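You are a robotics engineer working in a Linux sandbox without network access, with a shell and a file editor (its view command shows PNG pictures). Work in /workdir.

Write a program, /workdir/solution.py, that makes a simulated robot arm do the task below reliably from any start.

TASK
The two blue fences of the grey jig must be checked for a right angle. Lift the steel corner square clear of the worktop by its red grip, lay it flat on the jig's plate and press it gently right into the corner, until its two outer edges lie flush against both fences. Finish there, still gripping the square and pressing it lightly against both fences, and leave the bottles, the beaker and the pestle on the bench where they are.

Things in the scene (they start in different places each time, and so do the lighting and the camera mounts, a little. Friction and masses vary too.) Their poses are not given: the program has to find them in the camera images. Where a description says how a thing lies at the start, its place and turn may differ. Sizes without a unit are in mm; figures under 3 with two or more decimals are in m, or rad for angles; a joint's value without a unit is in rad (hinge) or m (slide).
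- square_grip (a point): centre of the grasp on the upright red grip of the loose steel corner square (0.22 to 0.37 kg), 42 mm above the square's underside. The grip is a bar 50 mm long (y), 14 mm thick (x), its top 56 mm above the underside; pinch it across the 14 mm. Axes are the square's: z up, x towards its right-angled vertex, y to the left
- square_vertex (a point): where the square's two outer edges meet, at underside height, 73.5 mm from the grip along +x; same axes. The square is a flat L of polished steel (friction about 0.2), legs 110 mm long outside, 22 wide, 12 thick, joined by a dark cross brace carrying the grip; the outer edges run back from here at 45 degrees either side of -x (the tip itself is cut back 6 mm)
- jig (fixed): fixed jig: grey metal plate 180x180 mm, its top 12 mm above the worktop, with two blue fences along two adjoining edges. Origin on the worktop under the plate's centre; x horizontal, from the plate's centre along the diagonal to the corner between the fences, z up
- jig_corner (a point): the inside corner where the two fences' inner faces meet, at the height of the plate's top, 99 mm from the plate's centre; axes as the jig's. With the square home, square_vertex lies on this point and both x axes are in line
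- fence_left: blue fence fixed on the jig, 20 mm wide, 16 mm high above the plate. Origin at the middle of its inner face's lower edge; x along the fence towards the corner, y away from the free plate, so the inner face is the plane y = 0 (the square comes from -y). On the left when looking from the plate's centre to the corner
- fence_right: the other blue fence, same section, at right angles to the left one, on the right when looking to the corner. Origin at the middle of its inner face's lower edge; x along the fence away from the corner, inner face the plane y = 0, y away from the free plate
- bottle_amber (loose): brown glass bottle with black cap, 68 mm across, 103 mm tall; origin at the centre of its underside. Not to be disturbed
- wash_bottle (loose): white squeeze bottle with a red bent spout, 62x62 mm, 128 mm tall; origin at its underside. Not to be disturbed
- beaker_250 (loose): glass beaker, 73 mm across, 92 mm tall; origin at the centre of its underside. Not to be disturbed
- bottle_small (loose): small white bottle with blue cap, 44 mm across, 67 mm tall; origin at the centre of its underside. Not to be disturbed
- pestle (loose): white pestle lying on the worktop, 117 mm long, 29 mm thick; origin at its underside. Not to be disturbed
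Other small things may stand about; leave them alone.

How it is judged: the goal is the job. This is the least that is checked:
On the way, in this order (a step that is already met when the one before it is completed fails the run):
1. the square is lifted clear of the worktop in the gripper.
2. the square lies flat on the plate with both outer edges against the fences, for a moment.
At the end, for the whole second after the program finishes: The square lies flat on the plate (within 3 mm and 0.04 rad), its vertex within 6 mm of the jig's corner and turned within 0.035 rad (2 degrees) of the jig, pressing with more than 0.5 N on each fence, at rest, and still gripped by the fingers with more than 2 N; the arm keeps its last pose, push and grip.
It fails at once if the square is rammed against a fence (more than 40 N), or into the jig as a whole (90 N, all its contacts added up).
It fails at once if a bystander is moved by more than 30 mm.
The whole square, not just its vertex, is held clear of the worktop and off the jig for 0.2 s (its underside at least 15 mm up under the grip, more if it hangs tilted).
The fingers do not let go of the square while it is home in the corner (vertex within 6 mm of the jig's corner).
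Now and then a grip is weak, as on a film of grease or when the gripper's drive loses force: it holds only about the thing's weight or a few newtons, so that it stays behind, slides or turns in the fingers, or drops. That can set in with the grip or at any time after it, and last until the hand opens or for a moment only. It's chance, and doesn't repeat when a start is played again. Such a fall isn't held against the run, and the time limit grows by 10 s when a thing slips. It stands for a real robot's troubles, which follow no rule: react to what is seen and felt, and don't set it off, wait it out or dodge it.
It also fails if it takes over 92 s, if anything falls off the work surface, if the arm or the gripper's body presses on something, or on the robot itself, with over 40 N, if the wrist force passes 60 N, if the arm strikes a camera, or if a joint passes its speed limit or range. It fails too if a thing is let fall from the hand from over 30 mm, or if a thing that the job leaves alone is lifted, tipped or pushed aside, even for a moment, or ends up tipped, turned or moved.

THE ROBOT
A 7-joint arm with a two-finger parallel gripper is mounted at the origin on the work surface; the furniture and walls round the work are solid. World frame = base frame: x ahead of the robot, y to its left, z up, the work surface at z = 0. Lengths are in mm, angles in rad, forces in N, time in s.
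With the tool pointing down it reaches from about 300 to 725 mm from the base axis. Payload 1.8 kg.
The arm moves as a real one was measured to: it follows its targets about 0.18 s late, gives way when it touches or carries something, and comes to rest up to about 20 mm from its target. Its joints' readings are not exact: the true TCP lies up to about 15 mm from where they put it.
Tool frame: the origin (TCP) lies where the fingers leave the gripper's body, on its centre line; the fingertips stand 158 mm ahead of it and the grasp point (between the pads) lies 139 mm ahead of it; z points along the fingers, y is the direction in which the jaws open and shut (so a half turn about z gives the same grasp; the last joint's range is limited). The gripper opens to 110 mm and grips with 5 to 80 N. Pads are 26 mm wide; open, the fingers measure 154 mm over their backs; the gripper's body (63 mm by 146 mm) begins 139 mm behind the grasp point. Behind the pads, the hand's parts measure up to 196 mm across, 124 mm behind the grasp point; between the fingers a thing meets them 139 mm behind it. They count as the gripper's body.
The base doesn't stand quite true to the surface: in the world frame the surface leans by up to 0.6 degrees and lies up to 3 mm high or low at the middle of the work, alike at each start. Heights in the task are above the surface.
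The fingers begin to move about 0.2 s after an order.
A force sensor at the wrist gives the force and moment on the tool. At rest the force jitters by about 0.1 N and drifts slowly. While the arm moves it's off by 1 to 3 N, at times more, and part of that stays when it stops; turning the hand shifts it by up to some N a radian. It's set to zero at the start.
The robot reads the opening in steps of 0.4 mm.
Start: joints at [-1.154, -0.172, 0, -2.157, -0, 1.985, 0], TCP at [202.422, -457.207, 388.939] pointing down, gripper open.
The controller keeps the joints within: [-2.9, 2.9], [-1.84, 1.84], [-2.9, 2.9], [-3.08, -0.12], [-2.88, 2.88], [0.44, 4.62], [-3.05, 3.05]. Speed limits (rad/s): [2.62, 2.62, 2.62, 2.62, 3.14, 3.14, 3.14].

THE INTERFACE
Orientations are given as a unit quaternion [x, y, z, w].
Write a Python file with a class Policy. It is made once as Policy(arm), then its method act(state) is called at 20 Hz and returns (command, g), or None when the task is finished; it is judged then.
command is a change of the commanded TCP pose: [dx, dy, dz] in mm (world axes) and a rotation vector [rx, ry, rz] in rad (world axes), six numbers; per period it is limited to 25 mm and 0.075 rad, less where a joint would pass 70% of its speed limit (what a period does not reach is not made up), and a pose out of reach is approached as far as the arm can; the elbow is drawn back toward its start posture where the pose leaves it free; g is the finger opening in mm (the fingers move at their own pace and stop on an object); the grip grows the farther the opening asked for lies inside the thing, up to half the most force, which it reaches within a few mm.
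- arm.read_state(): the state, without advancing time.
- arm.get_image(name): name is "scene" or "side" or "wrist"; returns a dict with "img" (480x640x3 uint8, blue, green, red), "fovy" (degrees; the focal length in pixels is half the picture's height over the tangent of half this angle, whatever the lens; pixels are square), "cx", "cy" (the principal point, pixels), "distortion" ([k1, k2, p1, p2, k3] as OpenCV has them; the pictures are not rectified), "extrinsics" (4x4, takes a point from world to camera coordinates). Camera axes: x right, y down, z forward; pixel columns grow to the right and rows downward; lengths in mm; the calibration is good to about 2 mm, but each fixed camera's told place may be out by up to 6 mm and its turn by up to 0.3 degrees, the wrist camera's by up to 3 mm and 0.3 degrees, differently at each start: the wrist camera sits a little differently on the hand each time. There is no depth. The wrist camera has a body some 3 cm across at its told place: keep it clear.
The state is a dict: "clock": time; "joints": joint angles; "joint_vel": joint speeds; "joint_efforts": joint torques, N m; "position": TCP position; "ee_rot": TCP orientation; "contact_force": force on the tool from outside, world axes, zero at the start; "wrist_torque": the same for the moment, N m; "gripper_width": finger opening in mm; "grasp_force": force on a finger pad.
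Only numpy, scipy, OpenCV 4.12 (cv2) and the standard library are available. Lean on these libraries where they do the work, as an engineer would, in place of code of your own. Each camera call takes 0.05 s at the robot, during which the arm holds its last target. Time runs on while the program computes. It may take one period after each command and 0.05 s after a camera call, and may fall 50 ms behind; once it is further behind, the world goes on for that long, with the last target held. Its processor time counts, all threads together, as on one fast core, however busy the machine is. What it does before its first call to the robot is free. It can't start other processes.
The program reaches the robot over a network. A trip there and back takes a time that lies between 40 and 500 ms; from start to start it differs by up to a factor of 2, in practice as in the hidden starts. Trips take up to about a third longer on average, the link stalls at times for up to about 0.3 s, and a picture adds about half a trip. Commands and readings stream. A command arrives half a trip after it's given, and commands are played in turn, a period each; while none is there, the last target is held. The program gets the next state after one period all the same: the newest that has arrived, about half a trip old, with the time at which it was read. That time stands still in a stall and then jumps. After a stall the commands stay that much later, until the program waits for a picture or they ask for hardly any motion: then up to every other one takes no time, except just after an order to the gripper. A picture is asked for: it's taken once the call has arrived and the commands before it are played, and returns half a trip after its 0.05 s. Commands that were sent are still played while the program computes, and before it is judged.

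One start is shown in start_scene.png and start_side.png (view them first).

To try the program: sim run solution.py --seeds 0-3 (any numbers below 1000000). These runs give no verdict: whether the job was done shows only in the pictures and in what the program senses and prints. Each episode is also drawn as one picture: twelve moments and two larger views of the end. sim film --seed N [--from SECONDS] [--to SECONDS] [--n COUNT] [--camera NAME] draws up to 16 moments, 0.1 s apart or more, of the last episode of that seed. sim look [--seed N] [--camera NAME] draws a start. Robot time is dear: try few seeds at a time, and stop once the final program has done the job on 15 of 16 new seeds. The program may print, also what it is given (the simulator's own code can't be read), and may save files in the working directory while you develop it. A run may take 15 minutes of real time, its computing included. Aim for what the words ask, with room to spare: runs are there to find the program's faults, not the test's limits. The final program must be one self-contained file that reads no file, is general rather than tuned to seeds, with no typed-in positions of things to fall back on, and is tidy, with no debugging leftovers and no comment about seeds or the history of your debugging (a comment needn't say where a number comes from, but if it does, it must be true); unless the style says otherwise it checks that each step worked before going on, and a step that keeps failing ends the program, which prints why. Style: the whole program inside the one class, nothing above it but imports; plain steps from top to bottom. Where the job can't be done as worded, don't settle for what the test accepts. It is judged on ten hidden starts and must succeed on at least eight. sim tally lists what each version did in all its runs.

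View /workdir/start_scene.png

View /workdir/start_side.png

```bash
cd /workdir; ls -la; sim --help; sim run --help; sim look --help; sim film --help; nproc; python3 -c "import cv2,scipy;print(cv2.__version__,scipy.__version__)"
```

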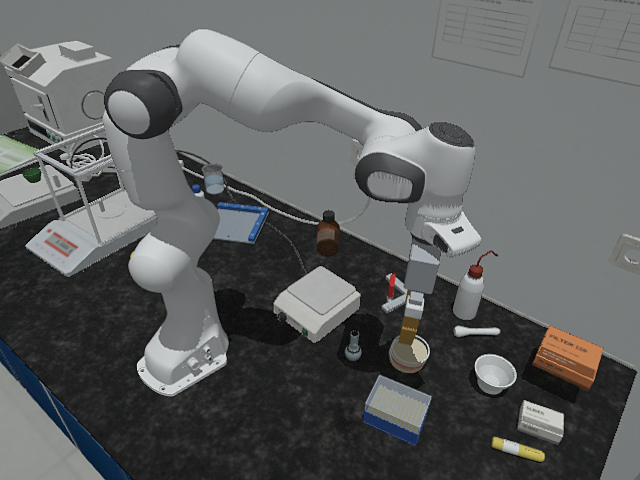

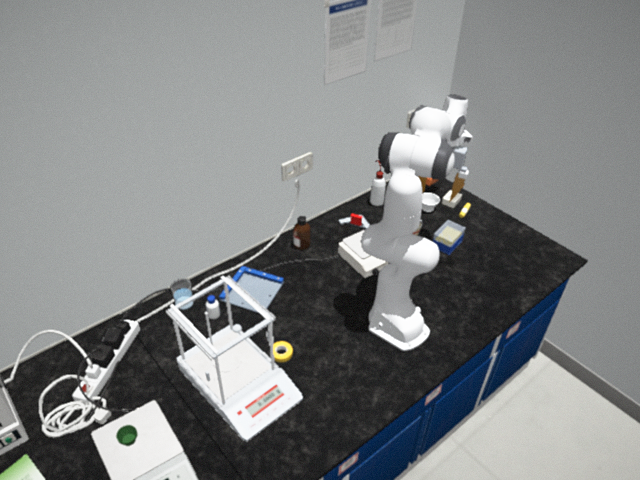

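```text
total 976
drwxr-xr-x  3 agent agent   4096 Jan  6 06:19 .
drwxr-xr-x 23 root  root    4096 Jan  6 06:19 ..
drwxr-xr-x  2 agent agent   4096 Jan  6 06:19 pics
-rw-r--r--  1 agent agent 446511 Jan  1  1970 start_scene.png
-rw-r--r--  1 agent agent 534744 Jan  1  1970 start_side.png
usage: sim [-h] {run,look,film,tally} ...

positional arguments:
  {run,look,film,tally}

options:
  -h, --help            show this help message and exit
usage: sim run [-h] [--seeds SEEDS] [--film] program

positional arguments:
  program

options:
  -h, --help     show this help message and exit
  --seeds SEEDS
  --film
usage: sim look [-h] [--seed SEED] [--camera CAMERA]

options:
  -h, --help       show this help message and exit
  --seed SEED
  --camera CAMERA
usage: sim film [-h] [--seed SEED] [--from START] [--to STOP] [--n N]
                [--camera CAMERA]

options:
  -h, --help       show this help message and exit
  --seed SEED
  --from START
  --to STOP
  --n N
  --camera CAMERA
4
4.12.0 1.16.1
```

```bash
cd /workdir; for s in 1 2 3 4; do sim look --seed $s; done; sim look --seed 1 --camera wrist; ls pics
```

```text
picture: /workdir/pics/look_1.png
picture: /workdir/pics/look_2.png
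picture: /workdir/pics/look_3.png
picture: /workdir/pics/look_4.png
picture: /workdir/pics/look_5.png
look_1.png
look_2.png
look_3.png
look_4.png
look_5.png
```

View /workdir/pics/look_1.png

View /workdir/pics/look_2.png

View /workdir/pics/look_3.png

View /workdir/pics/look_4.png

View /workdir/pics/look_5.png

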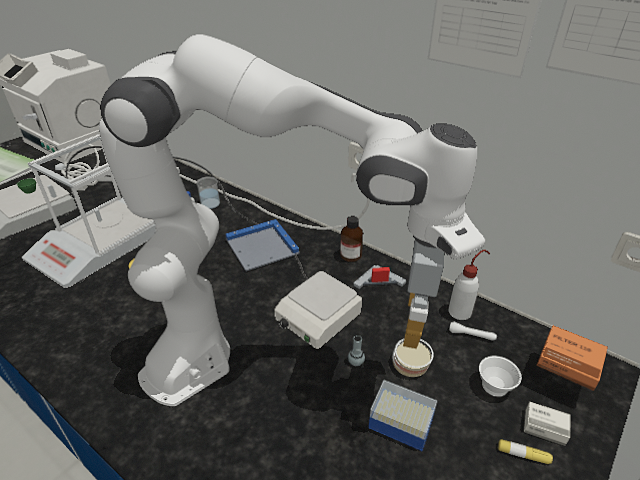

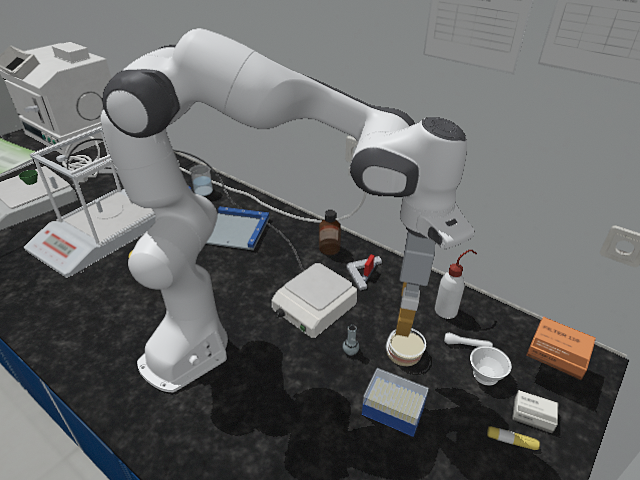

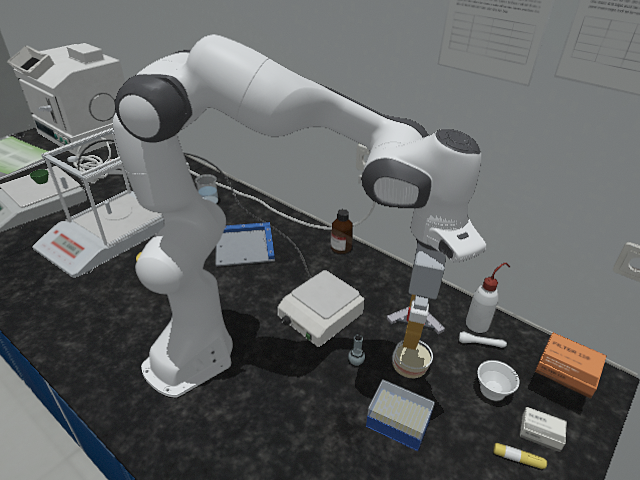

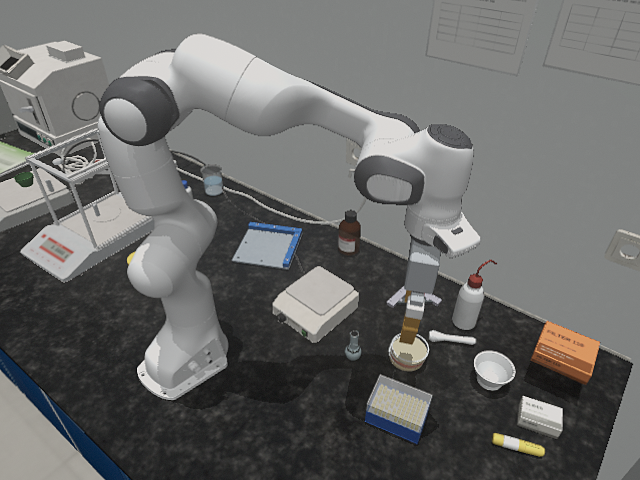

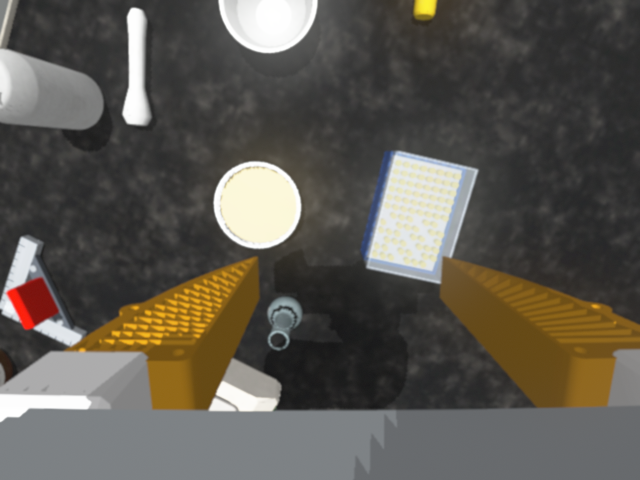

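```bash
cd /workdir; mkdir -p dev; cat > dev/probe0.py <<'E'
import numpy as np, cv2, pickle
np.set_printoptions(precision=3,suppress=True,linewidth=150)
class Policy:
    def __init__(s,arm):
        s.arm=arm
    def act(s,st):
        print(st)
        d={}
        for n in ("scene","side","wrist"):
            im=s.arm.get_image(n); d[n]=im
            print(n,{k:v for k,v in im.items() if k!='img'}, s.arm.read_state()['clock'])
        d['st']=st
        pickle.dump(d,open('/workdir/dev/p0.pkl','wb'))
        return None
E
sim run dev/probe0.py --seeds 1
```

```text
seed 1: ran (1.88 s)
  peaks (forces smoothed over 0.04 s; joint_speed as a share of its limit): {'wrist_N': 0.06, 'joint_speed': 0.0}
  printed:
    {'clock': 0.0, 'joints': array([-1.154, -0.161,  0.   , -2.156,  0.   ,  1.985, -0.   ]), 'joint_vel': array([-0.002,  0.   ,  0.002,  0.002,  0.001,  0.002,  0.   ]), 'joint_efforts': array([ -0.063, -28.94 ,  -0.229,  25.964,   0.76 ,   2.837,  -0.032]), 'position': array([ 202.733, -457.906,  383.996]), 'ee_rot': array([ 0.838, -0.546, -0.004, -0.003]), 'contact_force': array([0., 0., 0.]), 'wrist_torque': array([ 0.007, -0.015,  0.004]), 'grasp_force': 0.0, 'gripper_width': 110.376}
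    scene {'fovy': 53.17933350970474, 'cx': 318.302353587038, 'cy': 244.98282659477343, 'distortion': array([0.017, 0.   , 0.   , 0.   , 0.   ]), 'extrinsics': array([[   0.614,   -0.79 ,    0.001, -294.749],
           [  -0.483,   -0.377,   -0.79 ,  272.301],
           [   0.624,    0.484,   -0.613, 1196.134],
           [   0.   ,    0.   ,    0.   ,    1.   ]])} 0.1417
    side {'fovy': 47.56750300758225, 'cx': 313.7579553616721, 'cy': 240.33373839293034, 'distortion': array([-0.075,  0.   ,  0.   ,  0.   ,  0.   ]), 'extrinsics': array([[  -0.655,   -0.756,   -0.006,  264.613],
           [  -0.485,    0.426,   -0.764,  265.08 ],
           [   0.579,   -0.497,   -0.646, 1965.402],
           [   0.   ,    0.   ,    0.   ,    1.   ]])} 0.325
    wrist {'fovy': 64.43466205928632, 'cx': 320.20481412567966, 'cy': 240.68052755976046, 'distortion': array([-0.033,  0.   ,  0.   ,  0.   ,  0.   ]), 'extrinsics': array([[ -0.914,  -0.405,   0.   ,  18.795],
           [ -0.396,   0.894,   0.21 , 461.316],
           [ -0.085,   0.192,  -0.978, 555.935],
           [  0.   ,   0.   ,   0.   ,   1.   ]])} 0.5417
1 run
```

```bash
cd /workdir; cat > dev/a.py <<'E'
import numpy as np, cv2, pickle
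from scipy.spatial.transform import Rotation as R
np.set_printoptions(precision=3,suppress=True,linewidth=150)
d=pickle.load(open('dev/p0.pkl','rb'))
st=d['st']; T=np.eye(4); T[:3,:3]=R.from_quat(st['ee_rot']).as_matrix(); T[:3,3]=st['position']
print(T)
print(np.linalg.inv(T)@np.linalg.inv(d['wrist']['extrinsics']))
def bp(im,uv,z):
    f=240/np.tan(np.radians(im['fovy'])/2); K=np.array([[f,0,im['cx']],[0,f,im['cy']],[0,0,1]])
    n=cv2.undistortPoints(np.array(uv,float).reshape(-1,1,2),K,im['distortion']).reshape(-1,2)
    C=np.linalg.inv(im['extrinsics']); r=np.c_[n,np.ones(len(n))]@C[:3,:3].T
    return C[:3,3]+r*((z-C[2,3])/r[:,2])[:,None]
for n in ('scene','side'): print(np.linalg.inv(d[n]['extrinsics'])[:3,3])
im=d['scene']
print('grip',bp(im,[(380,274),(370,266),(391,285),(412,308)],42))
print('jig',bp(im,[(262,246),(240,228),(245,245),(268,246),(238,222)],12))
print('amber,wash,hot,beaker,flask',bp(im,[(351,254),(461,312),(320,320),(209,203),(356,360)],0))
print('wall',bp(im,[(230,182),(400,272),(630,365)],0))
E
python3 dev/a.py
```

```text
[[   0.405   -0.914   -0.004  202.733]
 [  -0.914   -0.405    0.009 -457.906]
 [  -0.009   -0.      -1.     383.996]
 [   0.       0.       0.       1.   ]]
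[[  0.     -0.98   -0.201  66.449]
 [  1.     -0.      0.    -18.955]
 [ -0.     -0.201   0.98  -63.233]
 [  0.      0.      0.      1.   ]]
[-434.349 -709.685  948.393]
[-836.746 1064.382 1473.105]
grip [[ 490.789 -215.401   42.   ]
 [ 502.974 -173.521   42.   ]
 [ 470.104 -264.275   42.   ]
 [ 427.012 -354.255   42.   ]]
jig [[405.719 168.597  12.   ]
 [432.251 293.616  12.   ]
 [376.26  214.837  12.   ]
 [417.43  153.568  12.   ]
 [452.822 323.874  12.   ]]
amber,wash,hot,beaker,flask [[ 558.789  -69.531   -0.   ]
 [ 535.76  -450.649    0.   ]
 [ 275.297 -165.115    0.   ]
 [ 484.525  506.256    0.   ]
 [ 224.017 -316.817    0.   ]]
wall [[ 636.41   555.366    0.   ]
 [ 578.406 -235.072    0.   ]
 [ 621.72  -848.369    0.   ]]
```

```bash
cd /workdir; cat > dev/probe1.py <<'E'
import numpy as np, cv2, pickle, time
from scipy.spatial.transform import Rotation as R
np.set_printoptions(precision=2,suppress=True,linewidth=150)
class Policy:
    def __init__(s,arm):
        s.arm=arm; s.gen=s.run(); s.log=[]; s.ims=[]; s.g=110
        s.p=np.array([202.422, -457.207, 388.939]); s.yaw=-1.154
    def act(s,st):
        s.st=st; s.log.append((st,s.p.copy(),s.yaw))
        try: return next(s.gen), s.g
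        except StopIteration:
            pickle.dump((s.log,s.ims),open('/workdir/dev/p1_%d.pkl'%int(time.time()),'wb')); return None
    def move(s,p,yaw,v=250):
        p0=s.p.copy(); y0=s.yaw; p=np.array(p,float)
        n=int(max(np.linalg.norm(p-p0)/v,abs(yaw-y0)/0.9,0.3)*1.5*20)+1
        for i in range(1,n+1):
            u=i/n; u=u*u*(3-2*u)
            q=p0+(p-p0)*u; y=y0+(yaw-y0)*u
            c=np.r_[q-s.p,0,0,y-s.yaw]; s.p=q; s.yaw=y
            yield c
        for i in range(20): yield np.zeros(6)
        r=R.from_quat(s.st['ee_rot'])*(R.from_euler('z',yaw)*R.from_euler('x',np.pi)).inv()
        print(round(s.st['clock'],2),p,s.st['position']-p,np.degrees(r.as_rotvec()),s.st['contact_force'],s.st['wrist_torque'])
    def snap(s,names=('wrist',)):
        for n in names: s.ims.append((n,s.arm.get_image(n),s.arm.read_state()))
    def run(s):
        s.snap(('scene','side','wrist'))
        yield from s.move([430,-260,389],-0.5); s.snap(('scene','side','wrist'))
        yield from s.move([430,0,389],0); s.snap()
        yield from s.move([400,220,389],0); s.snap(('scene','side','wrist'))
        yield from s.move([400,220,280],0); s.snap()
        yield from s.move([400,220,280],1.57); s.snap()
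        yield from s.move([400,220,389],0); s.snap()
        yield from s.move([470,-230,389],0); s.snap()
        s.g=50
        yield from s.move([470,-230,290],0); s.snap()
        yield from s.move([470,-230,290],1.57); s.snap()
        yield from s.move([470,-230,290],-1.57); s.snap()
E
sim run dev/probe1.py --seeds 1
cat > dev/sheet.py <<'E'
import pickle,sys,cv2,numpy as np
log,ims=pickle.load(open(sys.argv[1],'rb'))[:2]
w=[i[1]['img'] for i in ims if i[0]=='wrist']
if len(sys.argv)>2: w=[w[int(k)] for k in sys.argv[2].split(',')]
while len(w)%3: w.append(w[0]*0)
cv2.imwrite('dev/sheet.png',np.vstack([np.hstack(w[i:i+3]) for i in range(0,len(w),3)]))
E
python3 dev/sheet.py dev/p1_*.pkl
```

View /workdir/dev/sheet.png

```text
seed 1: ran (36.88 s)
  peaks (forces smoothed over 0.04 s; joint_speed as a share of its limit): {'wrist_N': 1.95, 'joint_speed': 0.29}
  printed:
    3.38 [ 430. -260.  389.] [-3.18  2.72 -6.87] [ 0.23  0.75 -0.74] [ 1.2   2.02 -0.07] [ 0.03 -0.03  0.04]
    6.62 [430.   0. 389.] [ 6.99  0.72 -5.74] [0.65 0.41 0.02] [ 1.55  3.99 -0.18] [0.03 0.01 0.07]
    9.18 [400. 220. 389.] [-3.25 -2.36 -6.86] [0.21 0.86 0.81] [1.46 3.81 0.04] [ 0.06 -0.01  0.06]
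    11.47 [400. 220. 280.] [ 0.53 -0.33 -8.98] [0.06 1.65 0.77] [ 1.83  3.86 -0.18] [ 0.07 -0.08  0.06]
    15.31 [400. 220. 280.] [ 0.03  0.68 -7.99] [-0.31  1.37 -1.08] [-2.75  6.72 -0.01] [0.03 0.   0.09]
    19.17 [400. 220. 389.] [  5.08   0.55 -11.72] [-0.34 -0.46  1.17] [ 1.23  3.65 -0.03] [0.08 0.02 0.06]
    23.15 [ 470. -230.  389.] [-1.47  1.1  -7.37] [-0.81  0.16 -0.6 ] [1.26 4.11 0.3 ] [0.07 0.04 0.06]
    24.96 [ 470. -230.  290.] [  0.87  -0.24 -10.08] [-0.35  1.73 -0.54] [ 1.72  3.95 -0.08] [ 0.07 -0.04  0.07]
    28.8 [ 470. -230.  290.] [  1.07   0.22 -10.23] [-0.05  1.6  -0.6 ] [-2.6   6.3   0.11] [-0.03  0.01  0.06]
    35.33 [ 470. -230.  290.] [  0.46  -1.37 -10.18] [0.11 1.49 1.29] [-1.16 -0.6   0.18] [-0.02 -0.08 -0.02]
seed 1 drawn, picture: /workdir/pics/film_2_1.png
1 run
```

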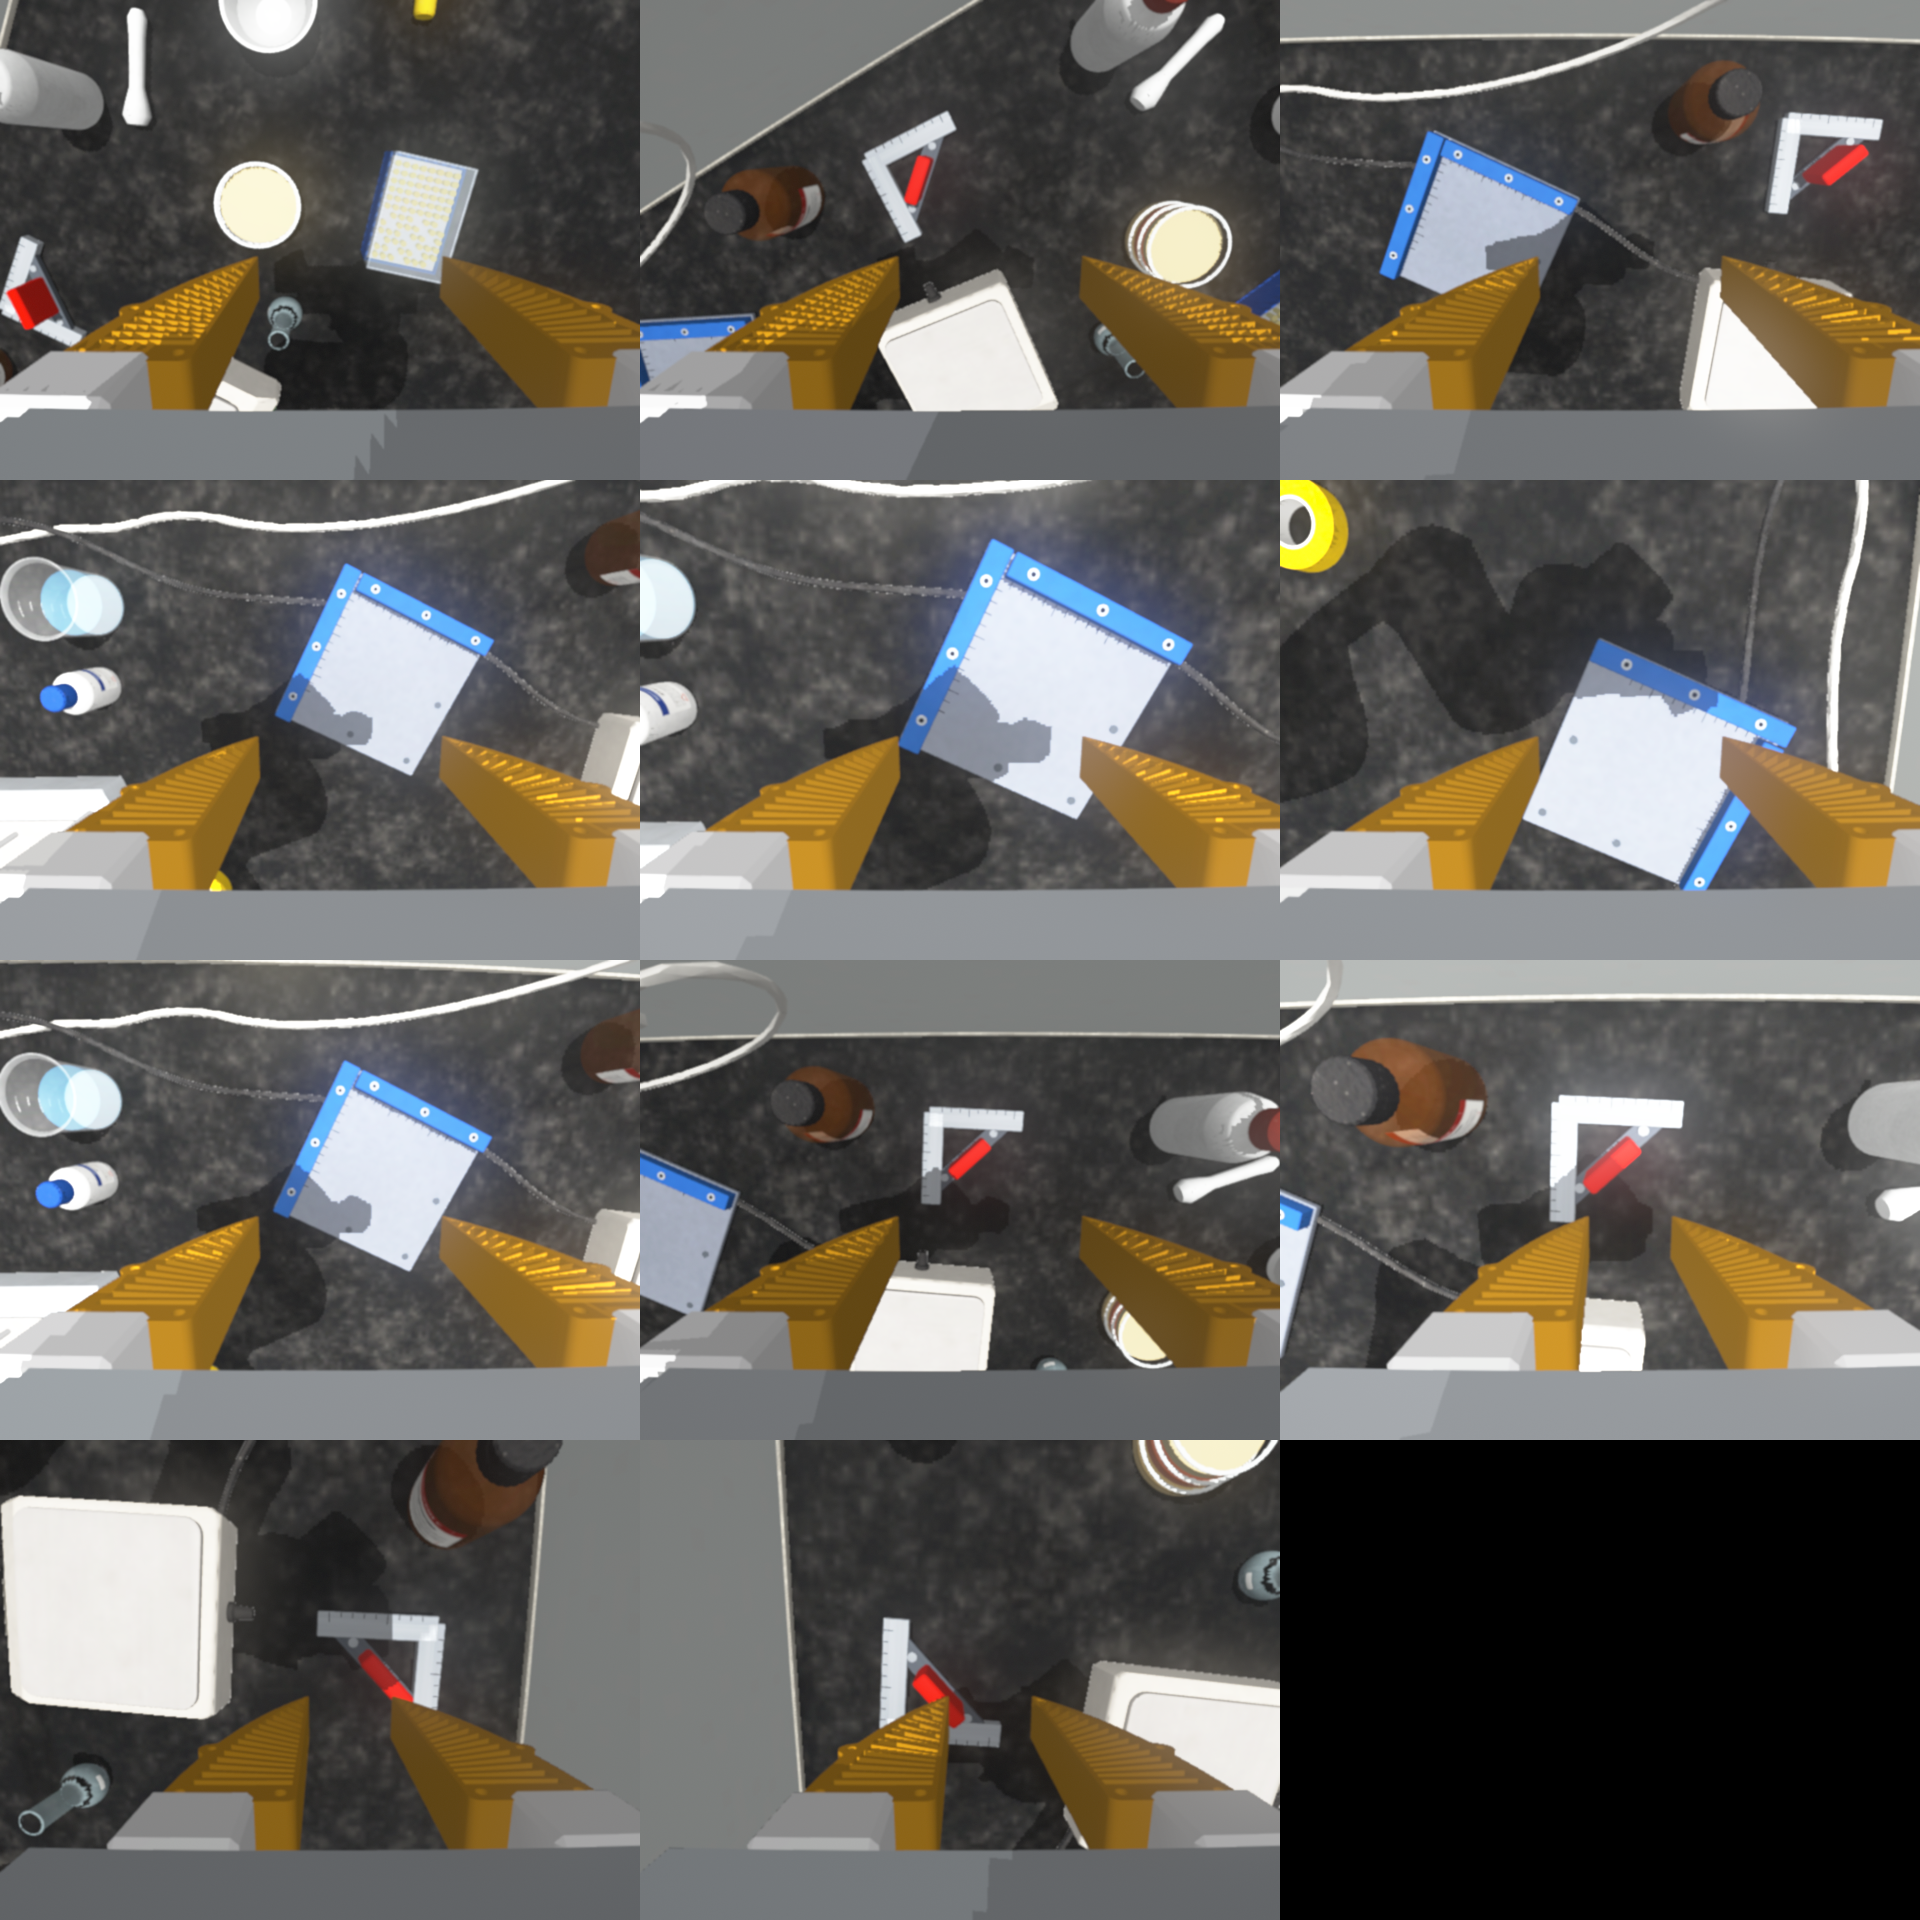

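```bash
cd /workdir; cat > dev/u.py <<'E'
import numpy as np, cv2, pickle, glob
from scipy.spatial.transform import Rotation as R
np.set_printoptions(precision=2,suppress=True,linewidth=150)
def Kof(im):
    f=240/np.tan(np.radians(im['fovy'])/2); return np.array([[f,0,im['cx']],[0,f,im['cy']],[0,0,1]])
def proj(im,P):
    E=im['extrinsics']; c=P@E[:3,:3].T+E[:3,3]; n=c[...,:2]/c[...,2:]; r2=(n**2).sum(-1,keepdims=True)
    n=n*(1+im['distortion'][0]*r2); K=Kof(im); return n*K[0,0]+K[:2,2]
def top(im,c,z,half=130,s=3,yaw=0):
    a=(np.arange(2*half*s)/s-half); X,Y=np.meshgrid(a,-a)
    X,Y=X*np.cos(yaw)-Y*np.sin(yaw),X*np.sin(yaw)+Y*np.cos(yaw)
    uv=proj(im,np.dstack([X+c[0],Y+c[1],X*0+z])).astype(np.float32)
    o=cv2.remap(im['img'],uv[...,0],uv[...,1],cv2.INTER_CUBIC)
    for k in range(-120,121,20):
        for j in range(-120,121,20):
            cv2.circle(o,((k+half)*s,(j+half)*s),1 if k or j else 3,(0,255,0),-1)
    return o
E
cat > dev/b.py <<'E'
from u import *
log,ims=pickle.load(open(glob.glob('dev/p1_*')[0],'rb'))
w=[i[1] for i in ims if i[0]=='wrist']
a=np.hstack([top(w[8],(500,-215),12),top(w[7],(500,-215),12)])
b=np.hstack([top(w[4],(420,200),28,yaw=np.radians(-27)),top(w[3],(420,200),28,yaw=np.radians(-27))])
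cv2.imwrite('dev/sheet.png',np.vstack([a,b]))
E
python3 dev/b.py
```

View /workdir/dev/sheet.png

View /workdir/pics/film_2_1.png

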